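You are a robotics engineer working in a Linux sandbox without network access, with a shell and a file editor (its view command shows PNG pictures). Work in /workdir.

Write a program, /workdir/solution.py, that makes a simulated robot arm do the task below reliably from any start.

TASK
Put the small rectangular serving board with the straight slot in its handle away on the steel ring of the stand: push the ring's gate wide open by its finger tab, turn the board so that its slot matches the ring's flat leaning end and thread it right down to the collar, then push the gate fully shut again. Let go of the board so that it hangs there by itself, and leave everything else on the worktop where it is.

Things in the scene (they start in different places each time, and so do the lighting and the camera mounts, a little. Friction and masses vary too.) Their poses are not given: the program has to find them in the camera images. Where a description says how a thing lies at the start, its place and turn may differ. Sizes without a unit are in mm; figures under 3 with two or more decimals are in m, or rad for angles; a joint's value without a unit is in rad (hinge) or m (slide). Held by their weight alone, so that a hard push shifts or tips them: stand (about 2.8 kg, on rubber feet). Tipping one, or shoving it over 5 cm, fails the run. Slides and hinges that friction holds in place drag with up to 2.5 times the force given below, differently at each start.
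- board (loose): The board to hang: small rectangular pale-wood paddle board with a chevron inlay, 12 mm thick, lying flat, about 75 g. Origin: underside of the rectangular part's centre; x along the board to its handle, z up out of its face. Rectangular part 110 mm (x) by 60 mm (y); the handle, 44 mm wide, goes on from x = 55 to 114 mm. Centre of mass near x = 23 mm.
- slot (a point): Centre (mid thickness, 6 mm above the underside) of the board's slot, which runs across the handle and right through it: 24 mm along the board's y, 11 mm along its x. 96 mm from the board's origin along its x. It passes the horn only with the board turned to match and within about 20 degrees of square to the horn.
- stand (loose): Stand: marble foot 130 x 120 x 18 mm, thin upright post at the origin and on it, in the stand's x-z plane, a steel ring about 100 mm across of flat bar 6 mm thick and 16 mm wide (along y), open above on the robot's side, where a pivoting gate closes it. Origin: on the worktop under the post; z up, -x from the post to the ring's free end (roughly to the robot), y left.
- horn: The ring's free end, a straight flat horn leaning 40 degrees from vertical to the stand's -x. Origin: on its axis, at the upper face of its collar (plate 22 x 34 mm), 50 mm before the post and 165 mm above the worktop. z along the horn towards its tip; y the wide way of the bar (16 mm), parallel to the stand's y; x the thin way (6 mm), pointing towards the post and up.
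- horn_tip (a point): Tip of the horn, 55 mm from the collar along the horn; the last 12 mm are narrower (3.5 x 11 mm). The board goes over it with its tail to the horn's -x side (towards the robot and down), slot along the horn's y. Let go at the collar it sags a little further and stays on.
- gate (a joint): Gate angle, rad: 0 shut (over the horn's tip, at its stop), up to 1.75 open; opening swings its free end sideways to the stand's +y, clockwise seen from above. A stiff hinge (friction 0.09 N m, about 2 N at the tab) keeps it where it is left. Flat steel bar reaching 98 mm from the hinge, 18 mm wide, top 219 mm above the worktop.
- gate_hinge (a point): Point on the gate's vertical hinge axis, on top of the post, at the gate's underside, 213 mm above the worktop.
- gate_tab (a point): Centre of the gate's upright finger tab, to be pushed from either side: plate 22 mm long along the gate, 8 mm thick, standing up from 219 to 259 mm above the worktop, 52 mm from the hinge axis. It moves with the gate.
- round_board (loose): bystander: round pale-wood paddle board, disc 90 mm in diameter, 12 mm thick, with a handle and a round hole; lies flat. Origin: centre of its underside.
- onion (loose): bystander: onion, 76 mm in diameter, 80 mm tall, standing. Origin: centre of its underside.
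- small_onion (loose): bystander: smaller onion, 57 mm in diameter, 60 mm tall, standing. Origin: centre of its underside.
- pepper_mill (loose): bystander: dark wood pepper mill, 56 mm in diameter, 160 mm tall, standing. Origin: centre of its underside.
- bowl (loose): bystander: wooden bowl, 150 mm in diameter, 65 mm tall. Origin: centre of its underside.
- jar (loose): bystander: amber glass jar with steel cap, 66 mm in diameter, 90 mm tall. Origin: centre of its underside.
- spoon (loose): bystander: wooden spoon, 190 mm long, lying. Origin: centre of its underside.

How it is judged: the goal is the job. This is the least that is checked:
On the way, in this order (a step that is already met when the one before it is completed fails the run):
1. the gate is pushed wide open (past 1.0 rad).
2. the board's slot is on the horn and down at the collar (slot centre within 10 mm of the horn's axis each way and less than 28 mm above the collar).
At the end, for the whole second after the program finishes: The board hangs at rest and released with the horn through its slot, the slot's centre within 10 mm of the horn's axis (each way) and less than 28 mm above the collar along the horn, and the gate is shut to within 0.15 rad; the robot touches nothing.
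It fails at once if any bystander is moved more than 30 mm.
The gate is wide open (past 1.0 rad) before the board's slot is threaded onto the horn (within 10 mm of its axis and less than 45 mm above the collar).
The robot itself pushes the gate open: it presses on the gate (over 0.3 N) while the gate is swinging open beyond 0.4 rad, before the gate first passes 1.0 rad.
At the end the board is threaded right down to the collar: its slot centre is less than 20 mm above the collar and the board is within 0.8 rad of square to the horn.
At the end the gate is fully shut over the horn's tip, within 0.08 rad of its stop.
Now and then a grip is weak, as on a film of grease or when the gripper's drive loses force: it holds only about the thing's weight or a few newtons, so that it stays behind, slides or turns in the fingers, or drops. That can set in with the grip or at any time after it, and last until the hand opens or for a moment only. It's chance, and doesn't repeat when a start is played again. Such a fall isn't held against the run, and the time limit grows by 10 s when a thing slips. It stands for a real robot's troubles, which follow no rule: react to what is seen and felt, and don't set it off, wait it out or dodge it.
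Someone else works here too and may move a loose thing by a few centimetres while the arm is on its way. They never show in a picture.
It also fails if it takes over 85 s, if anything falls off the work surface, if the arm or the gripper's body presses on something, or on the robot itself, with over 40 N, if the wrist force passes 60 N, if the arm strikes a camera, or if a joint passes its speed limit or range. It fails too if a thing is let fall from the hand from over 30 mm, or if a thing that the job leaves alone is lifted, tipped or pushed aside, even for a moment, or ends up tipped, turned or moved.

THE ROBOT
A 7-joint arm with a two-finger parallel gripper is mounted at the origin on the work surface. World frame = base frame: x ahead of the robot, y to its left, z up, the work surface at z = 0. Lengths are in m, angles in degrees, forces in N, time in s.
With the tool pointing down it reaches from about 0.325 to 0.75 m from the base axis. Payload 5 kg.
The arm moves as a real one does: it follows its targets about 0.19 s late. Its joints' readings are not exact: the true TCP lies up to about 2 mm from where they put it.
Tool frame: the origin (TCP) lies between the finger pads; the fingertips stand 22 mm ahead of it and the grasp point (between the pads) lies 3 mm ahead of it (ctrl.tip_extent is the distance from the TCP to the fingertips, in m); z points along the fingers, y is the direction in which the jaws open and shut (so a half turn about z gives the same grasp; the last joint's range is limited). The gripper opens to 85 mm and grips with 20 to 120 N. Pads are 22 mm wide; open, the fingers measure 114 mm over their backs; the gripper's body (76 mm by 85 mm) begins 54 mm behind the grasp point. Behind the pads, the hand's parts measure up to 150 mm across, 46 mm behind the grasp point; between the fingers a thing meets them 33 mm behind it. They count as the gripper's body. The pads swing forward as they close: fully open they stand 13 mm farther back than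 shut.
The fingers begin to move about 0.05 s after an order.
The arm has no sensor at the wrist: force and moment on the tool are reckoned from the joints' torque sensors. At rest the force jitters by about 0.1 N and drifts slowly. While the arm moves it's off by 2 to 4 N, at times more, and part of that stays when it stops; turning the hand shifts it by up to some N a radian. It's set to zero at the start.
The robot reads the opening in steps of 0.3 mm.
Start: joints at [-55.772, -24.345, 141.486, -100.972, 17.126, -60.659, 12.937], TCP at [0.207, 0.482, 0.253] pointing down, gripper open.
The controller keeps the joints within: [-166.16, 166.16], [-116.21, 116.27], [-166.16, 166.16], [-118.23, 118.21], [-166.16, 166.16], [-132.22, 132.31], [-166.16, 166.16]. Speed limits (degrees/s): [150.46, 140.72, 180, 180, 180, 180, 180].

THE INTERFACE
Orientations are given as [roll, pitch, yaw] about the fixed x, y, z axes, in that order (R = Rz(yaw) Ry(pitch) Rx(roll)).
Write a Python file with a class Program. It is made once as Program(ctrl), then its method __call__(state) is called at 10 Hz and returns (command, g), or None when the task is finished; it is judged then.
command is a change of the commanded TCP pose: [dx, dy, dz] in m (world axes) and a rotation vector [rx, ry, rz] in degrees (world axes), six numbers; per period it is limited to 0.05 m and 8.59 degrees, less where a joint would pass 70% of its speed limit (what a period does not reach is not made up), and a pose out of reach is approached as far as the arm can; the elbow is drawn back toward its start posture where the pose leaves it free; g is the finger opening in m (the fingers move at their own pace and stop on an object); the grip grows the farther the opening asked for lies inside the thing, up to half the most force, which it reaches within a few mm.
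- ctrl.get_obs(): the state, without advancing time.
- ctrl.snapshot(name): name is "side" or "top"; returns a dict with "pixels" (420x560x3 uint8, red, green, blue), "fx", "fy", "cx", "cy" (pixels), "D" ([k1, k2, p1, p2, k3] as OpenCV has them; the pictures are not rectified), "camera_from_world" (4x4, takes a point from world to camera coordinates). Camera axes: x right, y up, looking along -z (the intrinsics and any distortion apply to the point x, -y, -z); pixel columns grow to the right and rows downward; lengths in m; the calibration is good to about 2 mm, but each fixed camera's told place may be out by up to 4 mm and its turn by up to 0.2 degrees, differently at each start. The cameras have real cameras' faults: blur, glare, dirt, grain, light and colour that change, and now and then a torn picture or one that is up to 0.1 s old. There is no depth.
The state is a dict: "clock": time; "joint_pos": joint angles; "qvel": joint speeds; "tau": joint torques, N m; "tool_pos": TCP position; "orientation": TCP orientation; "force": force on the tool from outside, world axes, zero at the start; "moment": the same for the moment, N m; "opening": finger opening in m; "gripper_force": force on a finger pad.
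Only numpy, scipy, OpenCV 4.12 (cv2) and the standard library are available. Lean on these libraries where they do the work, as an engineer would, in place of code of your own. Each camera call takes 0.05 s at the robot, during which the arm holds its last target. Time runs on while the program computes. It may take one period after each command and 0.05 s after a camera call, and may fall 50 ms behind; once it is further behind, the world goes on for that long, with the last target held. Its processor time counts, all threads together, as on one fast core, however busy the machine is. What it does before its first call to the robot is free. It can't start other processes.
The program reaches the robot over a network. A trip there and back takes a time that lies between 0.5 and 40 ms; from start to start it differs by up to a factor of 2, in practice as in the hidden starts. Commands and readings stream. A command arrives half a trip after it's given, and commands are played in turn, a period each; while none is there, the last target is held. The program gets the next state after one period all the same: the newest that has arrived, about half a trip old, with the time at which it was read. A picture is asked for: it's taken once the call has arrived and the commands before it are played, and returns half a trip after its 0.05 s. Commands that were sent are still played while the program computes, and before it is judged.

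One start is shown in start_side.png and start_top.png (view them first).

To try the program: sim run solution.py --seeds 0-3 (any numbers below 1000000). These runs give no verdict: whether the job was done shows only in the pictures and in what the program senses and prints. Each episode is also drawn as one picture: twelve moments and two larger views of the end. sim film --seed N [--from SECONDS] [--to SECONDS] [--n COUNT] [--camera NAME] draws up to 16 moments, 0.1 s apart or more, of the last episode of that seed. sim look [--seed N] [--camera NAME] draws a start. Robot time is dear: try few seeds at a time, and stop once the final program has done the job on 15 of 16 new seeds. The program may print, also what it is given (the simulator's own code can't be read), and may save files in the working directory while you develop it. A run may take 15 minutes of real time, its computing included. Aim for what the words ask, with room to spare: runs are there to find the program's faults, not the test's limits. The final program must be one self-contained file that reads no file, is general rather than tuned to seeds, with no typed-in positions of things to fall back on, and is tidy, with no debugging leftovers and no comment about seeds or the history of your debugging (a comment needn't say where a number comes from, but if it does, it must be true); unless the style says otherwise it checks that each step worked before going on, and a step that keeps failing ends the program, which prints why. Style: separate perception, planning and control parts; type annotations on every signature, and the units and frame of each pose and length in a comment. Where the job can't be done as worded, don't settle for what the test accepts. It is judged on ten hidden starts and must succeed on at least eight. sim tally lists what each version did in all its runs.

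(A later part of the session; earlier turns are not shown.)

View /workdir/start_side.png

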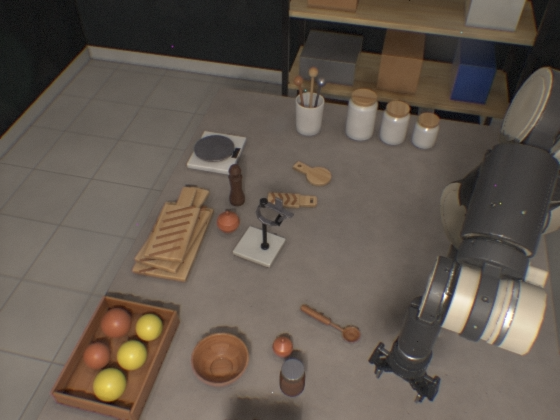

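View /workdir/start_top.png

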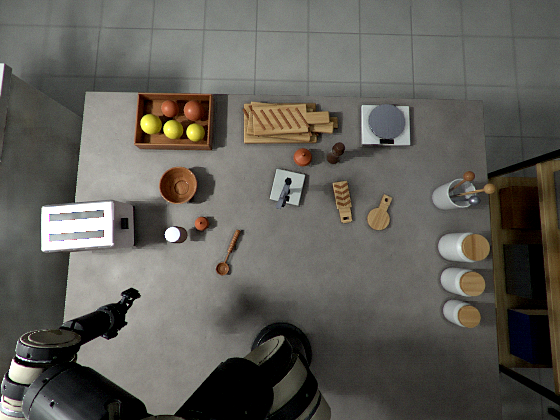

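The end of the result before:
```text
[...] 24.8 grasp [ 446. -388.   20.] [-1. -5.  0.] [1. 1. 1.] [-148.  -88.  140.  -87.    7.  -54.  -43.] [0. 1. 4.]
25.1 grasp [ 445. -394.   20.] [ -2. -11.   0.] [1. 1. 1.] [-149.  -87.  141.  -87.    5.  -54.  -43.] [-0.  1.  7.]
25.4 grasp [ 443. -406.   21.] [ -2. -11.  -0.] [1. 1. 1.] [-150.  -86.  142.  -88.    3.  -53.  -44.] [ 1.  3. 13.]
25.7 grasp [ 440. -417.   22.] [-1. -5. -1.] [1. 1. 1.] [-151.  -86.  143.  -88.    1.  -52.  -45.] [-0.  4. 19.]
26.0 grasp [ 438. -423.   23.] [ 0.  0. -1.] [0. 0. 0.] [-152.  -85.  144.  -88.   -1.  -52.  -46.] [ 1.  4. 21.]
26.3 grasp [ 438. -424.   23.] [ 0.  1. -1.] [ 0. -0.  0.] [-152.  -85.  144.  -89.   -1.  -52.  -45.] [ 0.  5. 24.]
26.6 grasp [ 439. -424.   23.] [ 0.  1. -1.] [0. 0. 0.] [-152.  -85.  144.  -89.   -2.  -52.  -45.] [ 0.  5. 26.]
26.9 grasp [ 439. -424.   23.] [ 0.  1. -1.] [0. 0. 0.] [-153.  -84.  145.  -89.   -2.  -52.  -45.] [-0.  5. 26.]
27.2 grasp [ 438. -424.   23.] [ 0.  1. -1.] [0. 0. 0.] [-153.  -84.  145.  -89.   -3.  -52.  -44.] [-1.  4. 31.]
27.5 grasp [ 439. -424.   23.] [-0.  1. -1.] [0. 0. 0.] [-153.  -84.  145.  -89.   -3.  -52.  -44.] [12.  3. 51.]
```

```bash
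cd /workdir && PYTHONPATH=dev python3 - <<'E'
from ed import *
between('def hand_down','GATE_GAP = ','''def hand_down(place: Array) -> Array:
    """TCP pose at `place`, pointing down but leaning just enough to keep the wrist where the arm moves freely."""
    x, y = place[:2, 3]
    radius, bearing = np.clip(np.hypot(x, y), 0.50, 0.68), max(np.arctan2(y, x), -0.5)  # of the wrist: m, rad
    axis = np.array([y - radius * np.sin(bearing), radius * np.cos(bearing) - x, 0]) / WRIST_TO_TCP
    sine = np.linalg.norm(axis) + 1e-9
    tool = place @ POINT_DOWN
    tool[:3, :3] = Rotation.from_rotvec(np.arcsin(min(sine, 0.5)) * axis / sine).as_matrix() @ tool[:3, :3]
    return tool


''')
rep('''CARRY_LIFT = 0.04  # height above the worktop at which the board is turned, m''','''CARRY_LIFTS = (0.04, 0.12, 0.28)  # heights above the worktop at which the board may be turned, m''')
rep("pose(z=CARRY_LIFT) @ tools, self.HAND","pose(z=CARRY_LIFTS[0]) @ tools, self.HAND")
rep('''    def staging(self, board: Array, held: Sequence[Grip], wanted: Grip, low: bool = True) -> tuple[Array, Grip]:
        """Where to lay the board, held by one of `held`, so that it can then be taken by `wanted`.

        `board` is its present pose; `low` says that it travels just above the worktop.
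        """''','''    def staging(self, board: Array, held: Sequence[Grip], wanted: Grip) -> list[tuple[Array, Grip]]:
        """Where to lay the board, now at `board`, and in which of `held`, so that `wanted` can take it; best first."""''')
between('        for _, room, effort, spot, grip in sorted','def path_coordinates','''        options.sort(key=lambda option: option[0])
        free = [(spot, grip) for _, room, effort, spot, grip in options if room > 0.005 and effort < 0.1]
        if not free:
            raise TaskError("there is no free place from which the board can be taken for hanging")
        return free

    def transfer(self, board: Array, wanted: Grip) -> tuple[Array, Grip, float]:
        """The place, grip and lowest carrying height (m) with which to make the board ready for `wanted`."""
        options = self.staging(board, self.turning_grips(board), wanted)[:30]
        for lift in CARRY_LIFTS:
            for spot, grip in options:
                if self.way_is_clear(board, spot, grip, lift):
                    return spot, grip, lift
        raise TaskError("there is no free way along which the board can be carried")

    def way_is_clear(self, start: Array, end: Array, grip: Grip, lift: float) -> bool:
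        """Whether hand and board miss everything on their way up by `lift` (m) and across to pose `end`."""
        rising = [pose(z=z) @ start @ grip.tool() for z in np.linspace(CARRY_LIFTS[0], lift, 6)]
        across = np.linspace(path_coordinates(rising[-1]), path_coordinates(pose(z=lift) @ end @ grip.tool()), 14)
        tools = np.array(rising + [path_pose(c) for c in across])
        hand_gap = self.clearance(tools, self.HAND)
        board_gap = self.clearance(tools @ inv(grip.tool()), self.BOARD * [1, 1, 1, 0.6]) + 0.01  # it is flat
        return all(gap.min() >= min(0, gap[0] - 0.003) for gap in (hand_gap, board_gap))


''')
rep('''            spot, turning = planner.staging(self.board, planner.turning_grips(self.board), grip)''','''            spot, turning, lift = planner.transfer(self.board, grip)''')
rep('''(pose(z=CARRY_LIFT) @ self.board @ turning.tool(), arm.NEAR),
                                    (pose(z=CARRY_LIFT) @ tool, arm.CARRY), (pose(z=0.012) @ tool, arm.NEAR))''',
'''(pose(z=lift) @ self.board @ turning.tool(), arm.NEAR),
                                    (pose(z=lift) @ tool, arm.CARRY), (pose(z=0.012) @ tool, arm.NEAR))''')
rep(".staging(self.board, [held], grip, low=False)",".staging(self.board, [held], grip)[0]")
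rep('''    def settle(self) -> Steps:
        """Wait for the arm to reach its target; returns whether it did."""''','''    def settle(self, within: float = EXACT) -> Steps:
        """Wait for the arm to come `within` (m) of its target, and five times as many rad; returns whether it did."""''')
rep('''            close = close + 1 if np.linalg.norm(error[:3]) < 0.0016 and np.linalg.norm(error[3:]) < 0.008 else 0''',
'''            close = close + 1 if max(np.linalg.norm(error[:3]), np.linalg.norm(error[3:]) / 5) < within else 0''')
rep('''    def move(self, *legs: tuple[Array, float], settle: bool = True) -> Steps:
        """Go through (TCP pose, speed) legs. What the controller drops on the way is made up."""''',
'''    def move(self, *legs: tuple[Array, float], within: float | None = EXACT) -> Steps:
        """Go through (TCP pose, speed) legs and end `within` (m) of the last; None does not wait for that.

        What the controller has dropped on the way, at a joint's speed limit, is made up at the end.
        """''')
rep("if not settle or (yield from self.settle()):","if within is None or (yield from self.settle(within)):")
rep('''0.12, 0.04  # m/s
''','''0.12, 0.04  # m/s
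    EXACT, ROUGH = 0.0016, 0.004  # how near a target counts as reached, m
''')
rep('''            yield from arm.move(*legs, settle=False)
            yield from arm.wait(2)
''','''            yield from arm.move(*legs, within=arm.ROUGH)
''')
rep('''        yield from arm.move((pose(z=0.05) @ tool, arm.CARRY), (tool, arm.NEAR * 0.6))''','''        yield from arm.move((pose(z=0.04) @ tool, arm.CARRY), within=arm.ROUGH)
        yield from arm.move((tool, arm.NEAR * 0.6))''')
import ed
save()
s=open('solution.py').read().replace('settle=False','within=None');open('solution.py','w').write(s)
s=open('dev/hook.py').read().replace("_spy(PickPlanner,'staging',lambda r,a:[_f(r[0]),r[1]])","_spy(PickPlanner,'transfer',lambda r,a:[_f(r[0]),*r[1:]])");open('dev/hook.py','w').write(s)
E
grep -n "CARRY_LIFT\b" solution.py; awk 'length>120{print FNR": "length}' solution.py
cat > dev/drops.py <<'E'
import sys,time,pickle,itertools,collections;sys.path.insert(0,'/workdir')
from solution import *
class C:
    def __init__(s,d):s.it={n:itertools.cycle(d[n]) for n in('top','side')}
    def snapshot(s,n):return next(s.it[n])
rng=np.random.default_rng(0);c=collections.Counter();tm=0
for i in range(12):
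    e=Perception(C(pickle.load(open(f'/workdir/dev/s{i}.pkl','rb'))));st,b,o=e.survey(0.);P=PickPlanner(o,st);g=choose_grip(st)
    r=P.transfer(b,g);out=[]
    for k in range(6):
        B=st@pose(rng.uniform(-.26,-.13),rng.uniform(-.07,.07),yaw=rng.uniform(-3.14,3.14));t=time.time()
        try:x='direct' if P.can_take(B,g,False) else P.transfer(B,g)[2]
        except TaskError as x_:x=str(x_)[9:32]
        tm=max(tm,time.time()-t);c[x]+=1;out.append(x)
    print(i,round(np.hypot(*st[:2,3]),2),r[2],out)
print(c,tm)
E
OMP_NUM_THREADS=1 python3 dev/drops.py; dev/go 305 | cut -c1-150
```

```text
0 0.66 0.04 [' lies too close to othe', 0.12, 0.04, 0.04, 0.04, 0.04]
1 0.61 0.04 [0.12, 0.12, ' lies too close to othe', 'no free way along which', 'no free way along which', 'no free way along which']
2 0.51 0.04 ['no free place from whic', " lies out of the arm's ", 0.04, " lies out of the arm's ", " lies out of the arm's ", 'no free place from whic']
3 0.53 0.04 [' lies too close to othe', ' lies too close to othe', " lies out of the arm's ", 'no free way along which', " lies out of the arm's ", " lies out of the arm's "]
4 0.66 0.04 [0.28, 0.04, 'no free way along which', 0.04, 0.12, 0.04]
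5 0.58 0.04 [0.04, 0.04, 0.04, 'no free place from whic', 0.28, 0.04]
6 0.53 0.04 [0.28, ' lies too close to othe', 0.28, ' lies too close to othe', " lies out of the arm's ", 'no free place from whic']
7 0.55 0.04 [" lies out of the arm's ", 0.12, 0.04, 0.28, ' lies too close to othe', 'no free place from whic']
8 0.64 0.04 [0.12, 0.04, 0.04, 'no free way along which', 0.04, 0.04]
9 0.72 0.04 [0.04, 0.04, 0.04, 0.04, 0.04, 0.04]
10 0.64 0.04 [0.04, 0.04, 0.04, 0.04, 0.04, 0.04]
11 0.61 0.04 ['no free way along which', 0.04, 0.04, 0.12, 0.04, 0.04]
Counter({0.04: 33, " lies out of the arm's ": 8, ' lies too close to othe': 7, 0.12: 7, 'no free way along which': 7, 'no free place from whic': 5, 0.28: 5}) 0.4980926513671875
seed 305: ran (43.93 s, 2.47 s of it while the program computed)
  peaks (forces smoothed over 0.04 s; joint_speed as a share of its limit): {'wrist_N': 6.91, 'joint_speed': 0.58}; upsets: ['board was moved 32 mm at
      4.2       find_stand [563.8 139.6   2.4]
      5.5   8.5 swing_gate 0.8237180218566209 [-109  -45  130  -81   35  -71  105]
     12.5       find_board [ 458.6 -394.4   56.2] 0.84
      9.3  12.5 hover_over_board  [-165  -54  147  -88   10  -53  -70]
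     12.5  16.1 grasp True [-152  -84  145  -89   -3  -52  -45]
     19.5       find_stand [563.8 139.1   3.3]
     19.5       find_raised_board [-0.   1.2 -1. ] 0.6
     19.5       measure_grip [ 1.   1.  -2.6]
    plan 55 [[0.0, 0.0], [0.0, 0.0], [1.0, 0.0], [3.0, -3.0]]
     25.5       centre 0 True [3.5 1.2]
     27.5       centre 1 True [3.5 0.6]
     19.5  30.1 THREAD True [3.5 0.6] peak 6.8 [-109  -50  136 -108   49  -59   -3]
     33.1       find_stand [563.6 139.6   2.8]
     33.1       find_raised_board [ 8.3  4.2 -2.4] -22.9
     33.1       find_hung_board 5.0
     30.6  33.1 check_board True [-103  -29  127  -90   24  -73   17]
     35.6       find_stand [563.7 138.9   3.1]
     36.8  39.8 swing_gate 1.1542162578552961 [-116  -20  155 -102   10  -60   32]
     33.1  42.6 shut_gate  [-107  -17  143  -97   11  -70   31]
    Done: the board hangs at the collar and the gate is shut.
    log 16121
1 run
```

```bash
cd /workdir/dev && cat > sweep.py <<'E'
from csim import *
import solution as S,itertools,multiprocessing as mp,collections,io,contextlib
cv2.setNumThreads(1)
class C:
    def __init__(s,d):s.it={n:itertools.cycle(d[n]) for n in('top','side')}
    def snapshot(s,n):return next(s.it[n])
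SC=[Perception(C(pickle.load(open(f's{i}.pkl','rb')))).survey(0.) for i in range(12)]
def centre(self,a):
    o=self.offset[a]
    for d in(1,2,3,4,5,0,0,-1,-2,-3,-4,-5,0,0,0,0,0,0,0,0,0,0):self.offset[a]=o+d*1e-3*(1+.5*a);yield from self.arm.step(self.hand(self.FEELING_HEIGHT))
    return True
Threading.centre=centre
def run(k):
    r=np.random.default_rng(k);o=SC[k%12][2]
    while 1:
        st=pose(r.uniform(.49,.70),r.uniform(0,.28),yaw=r.uniform(-.33,.33));b=pose(r.uniform(.44,.66),r.uniform(-.42,-.0),yaw=r.uniform(-3.14,3.14))
        P=PickPlanner(o,st)
        if np.hypot(*b[:2,3])<.72 and P.clearance(b[None],P.BOARD,True)[0]>.02 and o.distance(st[:3,3])>.09:break
        if r.random()<.02:o=SC[r.integers(12)][2]
    class E:
        SURE_SCORE=.58;board=hand=None;board_fell=False
        def survey(s,g):return st,b,o
        def look(s):return None
        def find_stand(s,*a):return st
        def find_board(s,v,near,*a):return near,.8
        def measure_grip(s,*a):return r.normal(0,.002,3)-[0,0,.003],0.
        def find_hung_board(s,*a):return 0.
    q=POSTURE[None].copy();Tc=forward(q)[0][0];hist=[Tc]*3
    def state():
        T=hist[-3];j=.08 if job is None else job.arm.jaws
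        return dict(tool_pos=T[:3,3],orientation=Rotation.from_matrix(T[:3,:3]).as_euler('xyz',degrees=True),opening=.059,force=np.zeros(3),gripper_force=60. if j==.05 else 3. if j<.03 else 1.)
    job=None;arm=Arm(state());job=Job(arm,E());g=job.run();n=0;err='';drop=collections.Counter();low=dict(stand=9,obst=9,elbow=9,tcp=9);where={};grasps=set()
    try:
        for c in g:
            n+=1;Tc=Tc.copy();Tc[:3,3]+=c[:3];Tc[:3,:3]=Rotation.from_rotvec(c[3:],degrees=True).as_matrix()@Tc[:3,:3]
            q=cstep(q,Tc[None],.048,.1,.5);F,J,pts=forward(q);e=np.linalg.norm(pose_error(Tc,F[0])[:3])
            names=[];x=g
            while x is not None and hasattr(x,'gi_code'):names.append(x.gi_code.co_name);x=x.gi_yieldfrom
            nm=[a for a in names if a not in('step','wait','move','settle')][-1]
            if e>2e-4:drop[nm]+=e*1e3;Tc=F[0]
            hist.append(F[0]);arm.sense(state())
            fa=pts[0,4]-np.linspace(0,.34,5)[:,None]*J[0,3:,4];H=transform(F[0],P.HAND[:,:3])
            v=dict(obst=min((o.distance(fa)-P.FOREARM_RADII).min(),(o.distance(H)-P.HAND[:,3]).min()),elbow=(fa[:,2]-P.FOREARM_RADII).min(),tcp=F[0,2,3],stand=(P.stand_gap(fa)-P.FOREARM_RADII).min())
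            if nm in('grasp','hover_over_board','take_board','set_down','hang_board'):
                v['stand']=min(v['stand'],(P.stand_gap(H)-P.HAND[:,3]).min())
                if nm=='hang_board' and arm.carrying and arm.tool[2,3]>.05 and 'grip' in (fl:=g.gi_frame.f_locals):
                    B=transform(F[0]@inv(fl['grip'].tool()),P.BOARD[:,:3]);v['stand']=min(v['stand'],P.stand_gap(B).min()-.02)
            if nm=='hang_board' and not arm.carrying:v['stand']=9
            for a in low:
                if v[a]<low[a]:low[a]=v[a];where[a]=nm
    except TaskError as x:err=str(x)+' @'+nm
    f=lambda T:np.round([T[0,3]*1e3,T[1,3]*1e3,np.degrees(yaw_of(T))]).astype(int).tolist()
    bad=err or sum(drop.values())>8 or low['stand']<.005 or low['obst']<0 or low['elbow']<.05 or low['tcp']<.019 or n>600
    return bad,err,n,(k,f(st),f(b),n,err,{a:round(v) for a,v in drop.items()},{a:(round(v*1e3),where[a]) for a,v in low.items() if v<dict(stand=.005,obst=0,elbow=.05,tcp=.019)[a]})
if __name__=='__main__':
  with mp.Pool(4) as Pl:R=Pl.map(run,range(int(sys.argv[1]),int(sys.argv[2])))
  for r in R:
    if r[0]:print(*r[3])
  print(len(R),collections.Counter(r[1] for r in R),np.percentile([r[2] for r in R],[50,95,100]))
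E
export OMP_NUM_THREADS=1; time python3 sweep.py 0 200
```

```text
multiprocessing.pool.RemoteTraceback: 
"""
Traceback (most recent call last):
  File "/workdir/dev/sweep.py", line 18, in run
    if np.hypot(*b[:2,3])<.72 and P.clearance(b[None],P.BOARD,True)[0]>.02 and o.distance(st[:3,3])>.09:break
                                                                               ~~~~~~~~~~^^^^^^^^^^
  File "/workdir/solution.py", line 402, in distance
    within = ndimage.map_coordinates(self.field, cells, order=1, mode="nearest")
RuntimeError: input and output rank must be > 0
"""

The above exception was the direct cause of the following exception:

Traceback (most recent call last):
  File "/workdir/dev/sweep.py", line 56, in <module>
    with mp.Pool(4) as Pl:R=Pl.map(run,range(int(sys.argv[1]),int(sys.argv[2])))
                            ~~~~~~^^^^^^^^^^^^^^^^^^^^^^^^^^^^^^^^^^^^^^^^^^^^^^
RuntimeError: input and output rank must be > 0

real	0m23.518s
user	0m22.815s
sys	0m0.390s
```

```bash
cd /workdir/dev && sed -i 's/o.distance(st\[:3,3\])>.09/o.distance(transform(st,np.array([[.02,0,0],[-.07,0,.08]]))).min()>.08/' sweep.py; export OMP_NUM_THREADS=1; time python3 sweep.py 0 240
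```

```text
1 [597, 266, -13] [649, -289, -28] 148 the arm cannot reach a pose that it needs @grasp {'grasp': 49} {}
2 [502, 77, 6] [564, -357, -24] 473  {'hover_over_board': 10} {}
6 [673, 198, -2] [497, -54, 139] 455  {} {'obst': (-5, 'centre')}
10 [664, 261, -13] [604, -361, 146] 509  {'hover_over_board': 43} {}
11 [699, 129, 7] [452, -406, 124] 185 the arm cannot reach a pose that it needs @grasp {'grasp': 51} {}
12 [578, 127, -1] [644, -311, -112] 486  {'hover_over_board': 2, 'take_board': 15} {}
13 [672, 239, 12] [498, -388, 161] 173 the arm cannot reach a pose that it needs @grasp {'grasp': 53} {}
18 [696, 162, 6] [629, -326, -94] 466  {'hover_over_board': 14} {}
25 [524, 0, -11] [521, -419, -110] 514  {} {'stand': (2, 'hang_board')}
29 [570, 7, -10] [613, -161, 174] 472  {} {'obst': (-2, 'grasp')}
31 [579, 29, -8] [506, -412, 123] 175 the arm cannot reach a pose that it needs @grasp {'grasp': 18} {}
38 [562, 79, 11] [500, -367, -73] 448  {} {'stand': (-5, 'grasp')}
40 [497, 65, 7] [526, -378, 170] 167 the arm cannot reach a pose that it needs @grasp {'grasp': 44} {}
43 [516, 96, -8] [561, -399, -18] 180 the arm cannot reach a pose that it needs @grasp {'hover_over_board': 1, 'grasp': 270} {}
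60 [698, 110, -7] [589, -411, 24] 203 the arm cannot reach a pose that it needs @grasp {'hover_over_board': 8, 'grasp': 298} {}
63 [673, 40, 1] [500, -409, 174] 99 the board lies out of the arm's reach @hover_over_board {} {}
67 [693, 201, -6] [523, -324, -59] 466  {'take_board': 20} {}
76 [523, 55, 10] [508, -385, -132] 96 there is no free place from which the board can be taken for hanging @hover_over_board {} {}
82 [522, 46, 10] [550, -375, 14] 180 the arm cannot reach a pose that it needs @grasp {'hover_over_board': 10, 'grasp': 183} {}
85 [691, 58, -7] [450, -316, -76] 459  {} {'stand': (1, 'take_board')}
92 [638, 30, -15] [566, -399, 19] 194 the arm cannot reach a pose that it needs @grasp {'hover_over_board': 8, 'grasp': 227} {}
96 [692, 255, -10] [619, -342, -131] 480  {'hover_over_board': 13} {}
99 [606, 131, 4] [645, -317, -69] 465  {'take_board': 19} {}
104 [620, 43, 13] [558, -370, -131] 226 the arm cannot reach a pose that it needs @take_board {'take_board': 61} {'stand': (0, 'take_board')}
111 [650, 234, -4] [622, -236, -162] 465  {} {'obst': (-6, 'slide_down')}
122 [667, 141, -10] [567, -377, -150] 182 the arm cannot reach a pose that it needs @grasp {'grasp': 110} {}
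128 [576, 39, -9] [539, -405, -168] 170 the arm cannot reach a pose that it needs @grasp {'grasp': 203} {}
147 [636, 112, -16] [568, -368, -178] 173 the arm cannot reach a pose that it needs @grasp {'hover_over_board': 2, 'grasp': 62} {}
148 [500, 35, -4] [481, -382, -37] 463  {'grasp': 4} {'stand': (-1, 'grasp')}
169 [590, 213, -1] [596, -336, -106] 469  {'hover_over_board': 10} {}
171 [617, 48, -5] [635, -332, -106] 479  {'hover_over_board': 14, 'take_board': 2} {}
187 [614, 86, -14] [519, -411, 33] 158 the arm cannot reach a pose that it needs @grasp {'hover_over_board': 2, 'grasp': 91} {}
192 [670, 74, 1] [619, -356, -122] 467  {'hover_over_board': 14} {}
195 [626, 163, 5] [521, -419, 164] 99 the board lies out of the arm's reach @hover_over_board {} {}
209 [684, 125, 10] [462, -407, 8] 161 the arm cannot reach a pose that it needs @grasp {'grasp': 160} {}
214 [666, 215, -1] [607, -350, -164] 170 the arm cannot reach a pose that it needs @grasp {'hover_over_board': 12, 'grasp': 79} {}
218 [696, 167, 11] [580, -353, -86] 518  {'hover_over_board': 11} {}
219 [526, 202, -9] [547, -410, -11] 98 the board lies out of the arm's reach @hover_over_board {'hover_over_board': 1} {}
222 [663, 177, -14] [556, -112, 144] 459  {} {'obst': (-10, 'centre')}
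240 Counter({'': 220, 'the arm cannot reach a pose that it needs @grasp': 15, "the board lies out of the arm's reach @hover_over_board": 3, 'there is no free place from which the board can be taken for hanging @hover_over_board': 1, 'the arm cannot reach a pose that it needs @take_board': 1}) [448. 478. 518.]

real	1m51.018s
user	5m52.639s
sys	0m0.532s
```

```bash
cd /workdir && time sim look --seed 0 --camera top; python3 -c "
import cv2,glob,os;f=max(glob.glob('pics/*.png'),key=os.path.getmtime);print(f,cv2.imread(f).shape)"
```

```text
picture: /workdir/pics/look_2.png
pics/look_2.png (420, 560, 3)

real	0m5.086s
user	0m0.046s
sys	0m0.015s
```

```bash
cd /workdir && mkdir -p dev/looks && for s in $(seq 1000 1119); do f=$(sim look --seed $s --camera top | cut -d' ' -f2); cp $f dev/looks/$s.png; done; cat > dev/dist.py <<'E'
import sys,pickle,glob;sys.path.insert(0,'/workdir')
from solution import *
d=pickle.load(open('/workdir/dev/s0.pkl','rb'))['top'][0];e=Perception(None);R=[]
for f in sorted(glob.glob('/workdir/dev/looks/*.png')):
    v=View('top',[dict(d,pixels=cv2.imread(f)[...,::-1])],.55,np.zeros(3));b,s=e.search_board(v,None,np.zeros((420,560),bool));R.append([*b[:2,3],yaw_of(b),s])
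R=np.array(R);np.save('/workdir/dev/dist.npy',R);im=np.full((620,620,3),255,'u1')
px=lambda x,y:(int(100-y*1000),int(900-x*1000))
for x,y,a,s in R:cv2.arrowedLine(im,px(x,y),px(x+.02*np.cos(a),y+.02*np.sin(a)),(0,0,0) if s>.6 else (0,0,255),1,tipLength=.3)
for v in np.arange(.3,.8,.1):cv2.putText(im,'%.1f'%v,px(v,.09),0,.4,0)
for v in np.arange(-.5,.01,.1):cv2.putText(im,'%.1f'%v,px(.29,v),0,.4,0)
for a in(-30,-35,-40):cv2.line(im,px(0,0),px(np.cos(np.radians(a)),np.sin(np.radians(a))),(200,200,0))
cv2.imwrite('/workdir/dev/z.png',im);print(np.sort(R[:,3])[:10].round(2),np.sort(np.degrees(np.arctan2(R[:,1],R[:,0]))).round()[:25],np.sort(np.hypot(R[:,0],R[:,1])).round(2)[[0,1,2,-3,-2,-1]])
E
OMP_NUM_THREADS=1 python3 dev/dist.py
```

View /workdir/dev/z.png

```text
[0.49 0.54 0.58 0.58 0.59 0.6  0.6  0.6  0.61 0.61] [-47. -42. -40. -40. -38. -38. -37. -37. -36. -35. -35. -34. -34. -34.
 -33. -32. -32. -32. -32. -32. -31. -31. -31. -31. -31.] [0.45 0.45 0.45 0.71 0.72 0.75]
```

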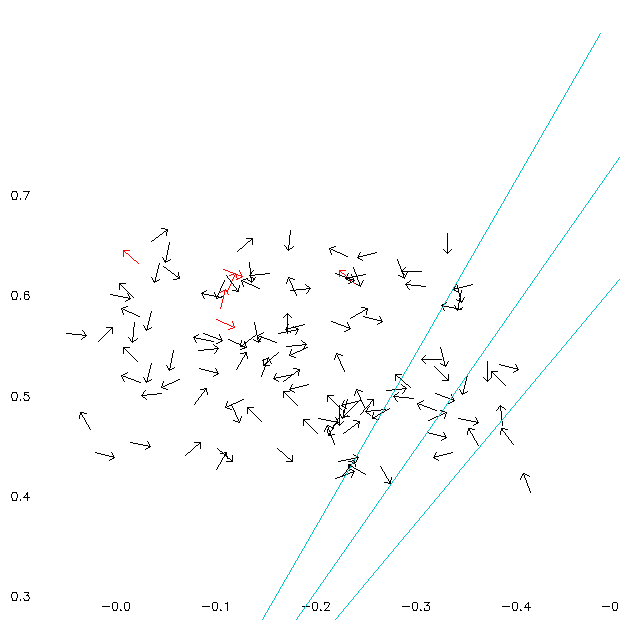

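```bash
cd /workdir/dev && cat > reach.py <<'E'
from csim import *
# swing a pose clockwise until the controller model stops following
rs=np.arange(.40,.78,.04)
for name,tilt in(('vertical',(0,0)),('in15',(0,-.26)),('in30',(0,-.52)),('out15',(0,.26)),('out40',(0,.7)),('ccw15',(-.26,0)),('ccw5',(-.09,0))):
    T=np.array([path_pose(np.array([r,0,.02,*tilt,0])) for r in rs]);q0=settled_joints(T);q=np.clip(q0,-LIM,LIM);best=np.zeros(len(rs));ok=np.ones(len(rs),bool);qb=q.copy()
    for b in np.arange(0,-1.2,-.004):
        q=cstep(q,pose(yaw=b)@T,.048,.1,.5);e=np.linalg.norm(pose_error(pose(yaw=b)@T,forward(q)[0])[:,:3],axis=1)
        ok&=e<3e-4;best[ok]=b;qb[ok]=q[ok]
    print(name);print('  bearing',np.degrees(best),'\n  nominal j1',np.degrees(q0[:,0]+best),'\n  j2',np.degrees(qb[:,1]),'\n  nom j2',np.degrees(q0[:,1]),'nom j4',np.degrees(q0[:,3]))
print(rs*100)
E
python3 reach.py
```

```text
vertical
  bearing [  0.    0.  -46.8 -44.  -40.8 -37.6 -33.7 -29.3 -24.3 -18.1] 
  nominal j1 [-128.7 -130.9 -180.1 -180.1 -179.6 -179.1 -177.9 -176.2 -174.  -170.9] 
  j2 [-40.1 -42.6 -85.5 -85.7 -81.5 -85.6 -83.4 -82.9 -83.3 -84.7] 
  nom j2 [-40.1 -42.6 -45.2 -48.  -51.  -54.3 -58.1 -62.3 -67.2 -73.5] nom j4 [-129.9 -122.9 -115.5 -107.8  -99.6  -90.8  -81.3  -70.8  -58.7  -43.7]
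in15
  bearing [  0.    0.    0.    0.  -46.8 -44.  -41.  -37.8 -34.1 -30.3] 
  nominal j1 [-128.5 -128.8 -130.  -131.5 -180.1 -179.4 -178.8 -178.1 -177.1 -176. ] 
  j2 [-36.4 -38.5 -40.9 -43.5 -88.8 -84.3 -83.3 -83.9 -83.3 -87. ] 
  nom j2 [-36.4 -38.5 -40.9 -43.5 -46.3 -49.2 -52.1 -55.3 -58.7 -62.6] nom j4 [-144.4 -138.1 -131.3 -124.2 -117.  -109.5 -101.7  -93.3  -84.2  -74.1]
in30
  bearing [  0.    0.    0.    0.    0.    0.  -31.4 -34.4 -40.8 -37.6] 
  nominal j1 [-143.  -135.9 -133.  -132.6 -133.4 -134.5 -167.2 -171.4 -179.3 -177.8] 
  j2 [-41.9 -42.2 -43.2 -44.4 -45.9 -47.9 -50.8 -57.  -75.9 -92.3] 
  nom j2 [-41.9 -42.2 -43.2 -44.4 -45.9 -47.9 -50.3 -53.  -56.1 -59.3] nom j4 [-150.3 -147.9 -143.5 -137.5 -130.9 -123.8 -116.6 -109.1 -101.5  -93.4]
out15
  bearing [-46.3 -43.5 -40.3 -36.9 -32.8 -28.4 -22.9 -16.    0.    0. ] 
  nominal j1 [-181.6 -181.4 -180.8 -179.9 -178.3 -176.5 -173.7 -170.1 -159.  -158.7] 
  j2 [-84.3 -87.4 -85.5 -88.  -83.9 -86.6 -84.6 -85.1 -87.  -92.4] 
  nom j2 [-47.  -49.7 -52.8 -56.1 -59.9 -64.3 -69.5 -76.2 -87.  -92.4] nom j4 [-113.1 -105.2  -96.9  -87.9  -78.2  -67.3  -54.6  -38.3  -10.9    0. ]
out40
  bearing [-35.5 -31.2 -26.1 -19.9 -11.5   0.    0.    0.    0.    0. ] 
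  nominal j1 [-181.7 -179.4 -176.6 -173.  -168.1 -159.  -159.9 -160.9 -160.8 -160.6] 
  j2 [-96.6 -94.4 -92.8 -91.7 -92.4 -97.  -98.1 -98.6 -97.9 -96.9] 
  nom j2 [-64.5 -68.2 -72.6 -78.  -85.8 -97.  -98.1 -98.6 -97.9 -96.9] nom j4 [-81.7 -71.6 -60.  -45.9 -26.    0.    0.    0.    0.    0. ]
ccw15
  bearing [  0.    0.  -57.1 -53.6 -50.  -46.1 -41.7 -36.9 -31.4 -24.8] 
  nominal j1 [-110.4 -114.2 -175.2 -175.7 -175.9 -175.8 -175.1 -173.8 -172.  -169.5] 
  j2 [-49.2 -50.6 -82.4 -84.2 -85.5 -87.4 -85.8 -84.9 -84.9 -86.4] 
  nom j2 [-49.2 -50.6 -52.3 -54.2 -56.4 -59.2 -62.4 -66.2 -70.9 -77. ] nom j4 [-131.7 -124.8 -117.6 -109.9 -101.6  -92.8  -83.1  -72.4  -59.9  -44.3]
ccw5
  bearing [  0.    0.  -50.4 -47.4 -44.2 -40.6 -36.7 -32.3 -27.  -20.6] 
  nominal j1 [-121.4 -124.3 -177.9 -178.1 -178.1 -177.6 -176.8 -175.5 -173.3 -170.4] 
  j2 [-42.7 -44.9 -80.7 -81.9 -84.1 -82.5 -84.  -86.  -84.3 -84.3] 
  nom j2 [-42.7 -44.9 -47.2 -49.7 -52.5 -55.6 -59.1 -63.2 -68.1 -74.3] nom j4 [-131.2 -124.1 -116.8 -109.  -100.8  -92.   -82.4  -71.8  -59.6  -44.5]
[40. 44. 48. 52. 56. 60. 64. 68. 72. 76.]
```

```bash
cd /workdir/dev && python3 - <<'E'
s=open('sweep.py').read()
s=s.replace("r.uniform(-.42,-.0)","r.uniform(*YR)").replace("def centre","import os\nYR=eval(os.environ.get('YR','(-.42,0)'));V=os.environ.get('V')\ndef centre",1)
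s=s.replace("            if e>2e-4:","            if V and n%3==0 and 90<n<190:print(n,nm,F[0,:3,3]*1e3,np.degrees(q[0]).round(),round(e*1e3,1))\n            if e>2e-4:")
s=s.replace("    except TaskError as x:err=str(x)+' @'+nm","    except TaskError as x:\n        err=str(x)+' @'+nm+' '+str(last[0])")
s=s.replace("def run(k):","last=[None];_g=Job.grasp\ndef grasp(self,g):\n    last[0]=(round(g.along,3),round(np.degrees(g.lean)),g.flipped,np.degrees(settled_joints((self.board@g.tool())[None])[0]).round().astype(int).tolist());return (yield from _g(self,g))\nJob.grasp=grasp\ndef run(k):\n    last[0]=None",1)
s=s.replace("collections.Counter(r[1] for r in R)","sum(bool(r[1]) for r in R)")
open('sweep.py','w').write(s)
E
export OMP_NUM_THREADS=1; YR='(-.40,-.32)' python3 sweep.py 0 100 | grep -E "@|^100"; V=1 python3 -c "
import sweep;print(sweep.run(11))"
```

```text
6 [608, 248, 1] [502, -325, 128] 174 the arm cannot reach a pose that it needs @grasp (0.023, 0, False, [-172, -52, 160, -96, 27, -36, -154]) {'grasp': 19} {}
11 [699, 129, 7] [452, -397, 124] 181 the arm cannot reach a pose that it needs @grasp (0.023, 15, False, [-169, -49, 157, -115, 32, -10, -159]) {'grasp': 33} {}
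13 [672, 239, 12] [498, -394, 161] 178 the arm cannot reach a pose that it needs @grasp (0.023, 0, False, [-181, -55, 160, -88, 25, -41, 167]) {'grasp': 82} {}
14 [677, 154, -3] [587, -398, -125] 185 the arm cannot reach a pose that it needs @grasp (0.023, -15, True, [-175, -69, 155, -64, 12, -57, -69]) {'hover_over_board': 2, 'grasp': 103} {}
17 [494, 36, -14] [508, -378, -25] 154 the arm cannot reach a pose that it needs @grasp (0.023, 0, False, [-181, -60, 160, -77, 23, -47, -3]) {'grasp': 129} {}
21 [593, 186, 11] [444, -385, -30] 158 the arm cannot reach a pose that it needs @grasp (0.023, 0, False, [-183, -55, 160, -88, 25, -41, -4]) {'grasp': 113} {}
23 [651, 237, 17] [580, -331, -1] 170 the arm cannot reach a pose that it needs @grasp (0.023, 0, False, [-176, -63, 160, -69, 22, -52, -19]) {'hover_over_board': 15, 'grasp': 7} {}
24 [559, 113, 3] [551, -355, 25] 181 the arm cannot reach a pose that it needs @grasp (0.023, 15, False, [-173, -70, 157, -59, 16, -67, -37]) {'hover_over_board': 5, 'grasp': 19} {}
30 [627, 180, 18] [452, -389, 177] 175 the arm cannot reach a pose that it needs @grasp (0.023, 0, False, [-182, -53, 160, -96, 27, -37, 146]) {'grasp': 79} {}
40 [497, 65, 7] [526, -392, 170] 177 the arm cannot reach a pose that it needs @grasp (0.023, 0, False, [-181, -58, 160, -82, 24, -44, 160]) {'grasp': 109} {}
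41 [670, 89, -12] [601, -384, 42] 178 the arm cannot reach a pose that it needs @grasp (0.043, 15, False, [-174, -76, 155, -46, 14, -71, -51]) {'hover_over_board': 13, 'grasp': 98} {}
52 [511, 46, 17] [596, -393, 38] 178 the arm cannot reach a pose that it needs @grasp (0.023, 15, False, [-176, -75, 156, -46, 14, -72, -49]) {'hover_over_board': 6, 'grasp': 162} {}
60 [698, 110, -7] [589, -398, 24] 197 the arm cannot reach a pose that it needs @grasp (0.023, 0, False, [-182, -68, 160, -57, 22, -58, -46]) {'hover_over_board': 10, 'grasp': 255} {}
61 [569, 216, 6] [596, -365, 179] 171 the arm cannot reach a pose that it needs @grasp (0.023, 0, True, [-179, -62, 160, -71, 23, -50, -23]) {'hover_over_board': 9, 'grasp': 96} {}
63 [673, 40, 1] [500, -398, 174] 184 the arm cannot reach a pose that it needs @grasp (0.023, 0, False, [-182, -56, 160, -86, 25, -42, 154]) {'grasp': 123} {}
70 [614, 191, -7] [454, -363, 5] 141 the arm cannot reach a pose that it needs @grasp (0.023, 15, False, [-177, -63, 158, -75, 18, -60, -26]) {'grasp': 18} {}
71 [491, 9, -12] [454, -391, 170] 171 the arm cannot reach a pose that it needs @grasp (0.023, 0, False, [-182, -53, 160, -95, 27, -37, 154]) {'grasp': 78} {}
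74 [678, 146, 7] [587, -355, 9] 175 the arm cannot reach a pose that it needs @grasp (0.023, 0, False, [-178, -65, 160, -64, 22, -54, -29]) {'hover_over_board': 15, 'grasp': 109} {}
76 [523, 55, 10] [508, -393, -132] 96 there is no free place from which the board can be taken for hanging @hover_over_board None {} {}
77 [643, 153, 13] [589, -395, -170] 175 the arm cannot reach a pose that it needs @grasp (0.023, 0, False, [-183, -64, 160, -67, 22, -53, 144]) {'hover_over_board': 3, 'grasp': 208} {}
82 [522, 46, 10] [550, -392, 14] 188 the arm cannot reach a pose that it needs @grasp (0.023, 15, False, [-180, -75, 157, -47, 17, -75, -30]) {'hover_over_board': 6, 'grasp': 237} {}
83 [499, 14, 6] [443, -385, 118] 168 the arm cannot reach a pose that it needs @grasp (0.043, 0, False, [-177, -50, 160, -102, 28, -33, -153]) {'grasp': 58} {}
92 [638, 30, -15] [566, -396, 19] 193 the arm cannot reach a pose that it needs @grasp (0.023, 0, False, [-182, -65, 160, -64, 22, -55, -42]) {'hover_over_board': 10, 'grasp': 218} {}
100 23 [447.5 489.1 514. ]
93 hover_over_board [ 439.  -386.7  188.5] [-161.  -42.  146.  -97.    3.  -56.   45.] 0.0
96 hover_over_board [ 439.  -386.7  125.9] [-162.  -48.  149.  -99.    5.  -48.   46.] 0.0
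99 hover_over_board [ 439.  -386.7  120. ] [-162.  -49.  149.  -99.    6.  -47.   45.] 0.0
102 grasp [ 438.9 -386.6  118.2] [-163.  -48.  150. -100.    5.  -46.   40.] 0.0
105 grasp [ 438.6 -386.2  111.6] [-165.  -45.  155. -103.    0.  -43.   24.] 0.0
108 grasp [ 438.3 -385.7  104.4] [-166.  -44.  156. -106.   -1.  -39.    3.] 0.0
111 grasp [ 438.  -385.3   97.3] [-166.  -43.  156. -108.    1.  -34.  -21.] 0.0
114 grasp [ 437.7 -384.8   90.1] [-166.  -43.  155. -111.    3.  -29.  -45.] 0.0
117 grasp [ 437.4 -384.4   82.9] [-166.  -43.  155. -113.    7.  -25.  -71.] 0.0
120 grasp [ 437.1 -383.9   75.7] [-166.  -44.  154. -114.   13.  -21. -100.] 0.0
123 grasp [ 436.7 -383.4   68.5] [-166.  -45.  152. -114.   24.  -18. -133.] 0.0
126 grasp [ 436.5 -383.1   63. ] [-166.  -47.  149. -113.   38.  -18. -164.] 0.0
129 grasp [ 436.8 -381.5   63. ] [-166.  -47.  149. -114.   38.  -17. -166.] 0.0
132 grasp [ 437.3 -379.8   58.5] [-166.  -47.  150. -114.   38.  -16. -166.] 1.4
135 grasp [ 439.2 -373.3   42.2] [-166.  -49.  152. -114.   39.  -14. -166.] 2.8
138 grasp [ 440.7 -368.9   30.9] [-166.  -50.  153. -114.   40.  -13. -166.] 1.1
141 grasp [ 440.8 -368.6   30. ] [-166.  -50.  153. -114.   41.  -13. -166.] 0.0
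144 grasp [ 440.8 -368.6   30. ] [-166.  -50.  153. -114.   41.  -13. -166.] 0.0
147 grasp [ 440.8 -368.6   30. ] [-166.  -50.  153. -114.   41.  -13. -166.] 0.0
150 grasp [ 440.8 -368.6   30. ] [-166.  -50.  153. -114.   41.  -13. -166.] 1.0
153 grasp [ 441.1 -368.7   30. ] [-166.  -50.  153. -114.   41.  -13. -166.] 4.0
156 grasp [ 441.3 -368.8   29.9] [-166.  -50.  153. -114.   41.  -13. -166.] 1.3
159 grasp [ 441.3 -368.8   29.9] [-166.  -50.  153. -114.   41.  -13. -166.] 0.0
162 grasp [ 441.3 -368.8   29.9] [-166.  -50.  153. -114.   41.  -13. -166.] 0.0
165 grasp [ 441.3 -368.8   29.9] [-166.  -50.  153. -114.   41.  -13. -166.] 0.0
168 grasp [ 441.3 -368.8   29.9] [-166.  -50.  153. -114.   41.  -13. -166.] 1.0
171 grasp [ 441.3 -368.8   29.9] [-166.  -50.  153. -114.   41.  -13. -166.] 4.0
174 grasp [ 441.3 -368.8   29.9] [-166.  -50.  153. -114.   41.  -13. -166.] 1.2
177 grasp [ 441.3 -368.8   29.9] [-166.  -50.  153. -114.   41.  -13. -166.] 0.0
180 grasp [ 441.3 -368.8   29.9] [-166.  -50.  153. -114.   41.  -13. -166.] 0.0
183 grasp [ 441.3 -368.8   29.9] [-166.  -50.  153. -114.   41.  -13. -166.] 0.0
('the arm cannot reach a pose that it needs @grasp (0.023, 15, False, [-170, -50, 157, -114, 32, -11, -159])', 'the arm cannot reach a pose that it needs @grasp (0.023, 15, False, [-170, -50, 157, -114, 32, -11, -159])', 185, (11, [699, 129, 7], [452, -406, 124], 185, 'the arm cannot reach a pose that it needs @grasp (0.023, 15, False, [-170, -50, 157, -114, 32, -11, -159])', {'grasp': 51}, {}))
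```

```bash
cd /workdir && PYTHONPATH=dev python3 - <<'E'
from ed import *
rep('''    """How far (rad) the worst joint of each posture lies outside its easy range."""
    return''','''    """How far (rad) the worst joint of each posture lies outside its easy range.

    Past the first joint's stop the elbow swings down to make up the turn. That does less the
    straighter the arm is, and it uses up some of the last joint's range.
    """
    past_stop = np.maximum(FIRST_JOINT_STOP - q[:, 0], 0)
    swing = past_stop / np.clip(-q[:, 3] / (np.pi / 2), 0.1, 1)
    q = q + np.outer(past_stop - swing, np.eye(7)[0]) - np.outer(3 * swing, np.eye(7)[6])
    return''')
rep('''EASY_LOW = np.radians([-172, -100, 90, -116, -120, -122, -155])''','''FIRST_JOINT_STOP = np.radians(-166)
EASY_LOW = np.radians([-172, -100, 90, -116, -120, -122, -148])''')
rep('''    flipped: bool = False  # hand turned half about its own axis
''','''    flipped: bool = False  # hand turned half about its own axis
    roll: float = 0.0  # hand's tilt about the board's length, rad; the board is thick enough for about 0.09
''')
rep("return pose(self.along, 0, 0.0025 + PAD_HALF_WIDTH * abs(np.sin(self.lean)))","return pose(self.along, 0, 0.0025 + PAD_HALF_WIDTH * abs(np.sin(self.lean)) + BOARD_WIDTH / 2 * abs(self.roll))")
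rep('''        return (self.pivot() @ pose(pitch=self.lean) @ pose(z=TIP_AHEAD_ON_BOARD, yaw=np.pi * self.flipped)
                @ POINT_DOWN)''','''        return (self.pivot() @ pose(roll=self.roll) @ pose(pitch=self.lean)
                @ pose(z=TIP_AHEAD_ON_BOARD, yaw=np.pi * self.flipped) @ POINT_DOWN)''')
between("TURNING_GRIPS = [","ENTRY_HEIGHT = ",'''TURNING_GRIPS = [Grip(BOARD_CENTRE + shift, np.radians(lean), flipped, roll)
                 for shift in (0, 0.02, -0.03, -0.055) for lean in (0, 15, -15, 30, -30)
                 for flipped in (False, True) for roll in (0, 0.09, -0.09)]
''')
rep('''                + [abs(grip.lean) + 25 * abs(grip.along - BOARD_CENTRE) for grip in TURNING_GRIPS])
        best = np.argmin(cost)
        if effort[best] > 0.2:''','''                + [abs(g.lean) + 25 * abs(g.along - BOARD_CENTRE) + 9 * abs(g.roll) for g in TURNING_GRIPS])
        best = np.argmin(cost)
        if effort[best] > 0.2:''')
rep("cost = (10 * effort + 200 *","cost = (10 * effort + 50 * np.maximum(effort - 0.08, 0)\n                + 200 *")
rep("return [grip for grip, c in zip(TURNING_GRIPS, cost) if c < cost[best] + 0.3]","return [TURNING_GRIPS[i] for i in np.argsort(cost)[:6] if cost[i] < cost[best] + 0.3]")
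save()
E
awk 'length>120{print FNR": "length}' solution.py; cd dev; export OMP_NUM_THREADS=1; YR='(-.40,-.32)' python3 sweep.py 0 160 | cut -c1-260
```

```text
3 [524, 206, -15] [526, -359, -25] 447  {} {'stand': (4, 'hang_board')}
7 [692, 209, 13] [594, -375, -39] 463  {'hover_over_board': 10} {}
10 [664, 261, -13] [604, -389, 146] 488  {'hover_over_board': 9} {}
15 [635, 228, -6] [450, -354, -127] 443  {} {'obst': (-7, 'slide_down')}
17 [494, 36, -14] [508, -378, -25] 448  {} {'stand': (-3, 'grasp')}
18 [688, 261, 8] [583, -354, -33] 461  {'hover_over_board': 12} {}
20 [686, 274, 1] [602, -322, -76] 487  {'hover_over_board': 14, 'take_board': 20} {}
23 [651, 237, 17] [580, -331, -1] 459  {'hover_over_board': 15} {}
25 [524, 0, -11] [521, -400, -110] 514  {} {'stand': (2, 'hang_board')}
29 [688, 171, 3] [585, -370, 83] 397  {'hover_over_board': 15} {}
33 [546, 40, -6] [480, -387, -151] 96 there is no free place from which the board can be taken for hanging @hover_over_board None {} {}
37 [638, 185, -16] [595, -374, -18] 460  {'hover_over_board': 11} {}
41 [670, 89, -12] [601, -384, 42] 460  {'hover_over_board': 13} {}
43 [627, 12, -18] [625, -353, -99] 462  {'hover_over_board': 10} {}
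48 [528, 98, 6] [596, -341, -70] 466  {'hover_over_board': 10} {}
51 [688, 86, -9] [489, -337, -102] 467  {'take_board': 20} {}
53 [690, 270, 16] [606, -379, -68] 467  {'hover_over_board': 8} {}
60 [698, 110, -7] [589, -398, 24] 179 the arm cannot reach a pose that it needs @grasp (-0.032, 15, False, [-176, -70, 155, -61, 13, -62, -38]) {'hover_over_board': 10, 'grasp': 113} {}
61 [569, 216, 6] [596, -365, 179] 507  {'hover_over_board': 9, 'grasp': 1} {}
74 [678, 146, 7] [587, -355, 9] 458  {'hover_over_board': 15} {}
76 [523, 55, 10] [508, -393, -132] 96 there is no free place from which the board can be taken for hanging @hover_over_board None {} {}
77 [643, 153, 13] [589, -395, -170] 152 the arm cannot reach a pose that it needs @grasp (0.043, 0, False, [-178, -60, 158, -78, 20, -43, 146]) {'hover_over_board': 3, 'grasp': 65} {}
82 [522, 46, 10] [550, -392, 14] 157 the arm cannot reach a pose that it needs @grasp (0.023, 0, False, [-177, -61, 158, -76, 20, -45, -36]) {'hover_over_board': 6, 'grasp': 27} {}
90 [621, 157, -17] [442, -334, -148] 441  {} {'obst': (-2, 'centre')}
92 [638, 30, -15] [566, -396, 19] 171 the arm cannot reach a pose that it needs @grasp (0.023, 0, False, [-178, -63, 159, -72, 20, -46, -40]) {'hover_over_board': 10, 'grasp': 74} {}
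103 [556, 63, -12] [629, -331, -143] 110 there is no free place from which the board can be taken for hanging @hover_over_board None {'hover_over_board': 10} {}
107 [558, 109, 14] [598, -399, 34] 168 the arm cannot reach a pose that it needs @grasp (0.023, 15, False, [-174, -73, 155, -53, 12, -65, -43]) {'hover_over_board': 7, 'grasp': 91} {}
114 [626, 113, -15] [552, -366, -40] 456  {'hover_over_board': 8} {}
116 [679, 115, 5] [622, -345, 168] 497  {'hover_over_board': 16} {}
120 [669, 16, -9] [584, -354, 23] 460  {'hover_over_board': 14} {}
125 [520, 37, 17] [483, -381, -133] 96 there is no free place from which the board can be taken for hanging @hover_over_board None {} {}
128 [698, 241, -5] [601, -346, 18] 462  {'hover_over_board': 12} {}
131 [492, 50, -6] [522, -335, -52] 450  {} {'stand': (3, 'grasp')}
132 [620, 64, 11] [613, -367, 2] 457  {'hover_over_board': 11} {}
136 [692, 215, -6] [606, -336, -123] 474  {'hover_over_board': 13} {}
148 [500, 35, -4] [481, -393, -37] 449  {} {'stand': (-1, 'grasp')}
149 [589, 217, 18] [588, -399, 2] 170 the arm cannot reach a pose that it needs @grasp (-0.032, 0, False, [-178, -61, 158, -76, 20, -45, -25]) {'hover_over_board': 9, 'grasp': 81} {}
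151 [593, 101, 8] [592, -362, -8] 458  {'hover_over_board': 12} {}
152 [675, 160, 0] [598, -339, -30] 458  {'hover_over_board': 15} {}
160 10 [456.  492.1 516. ]
```

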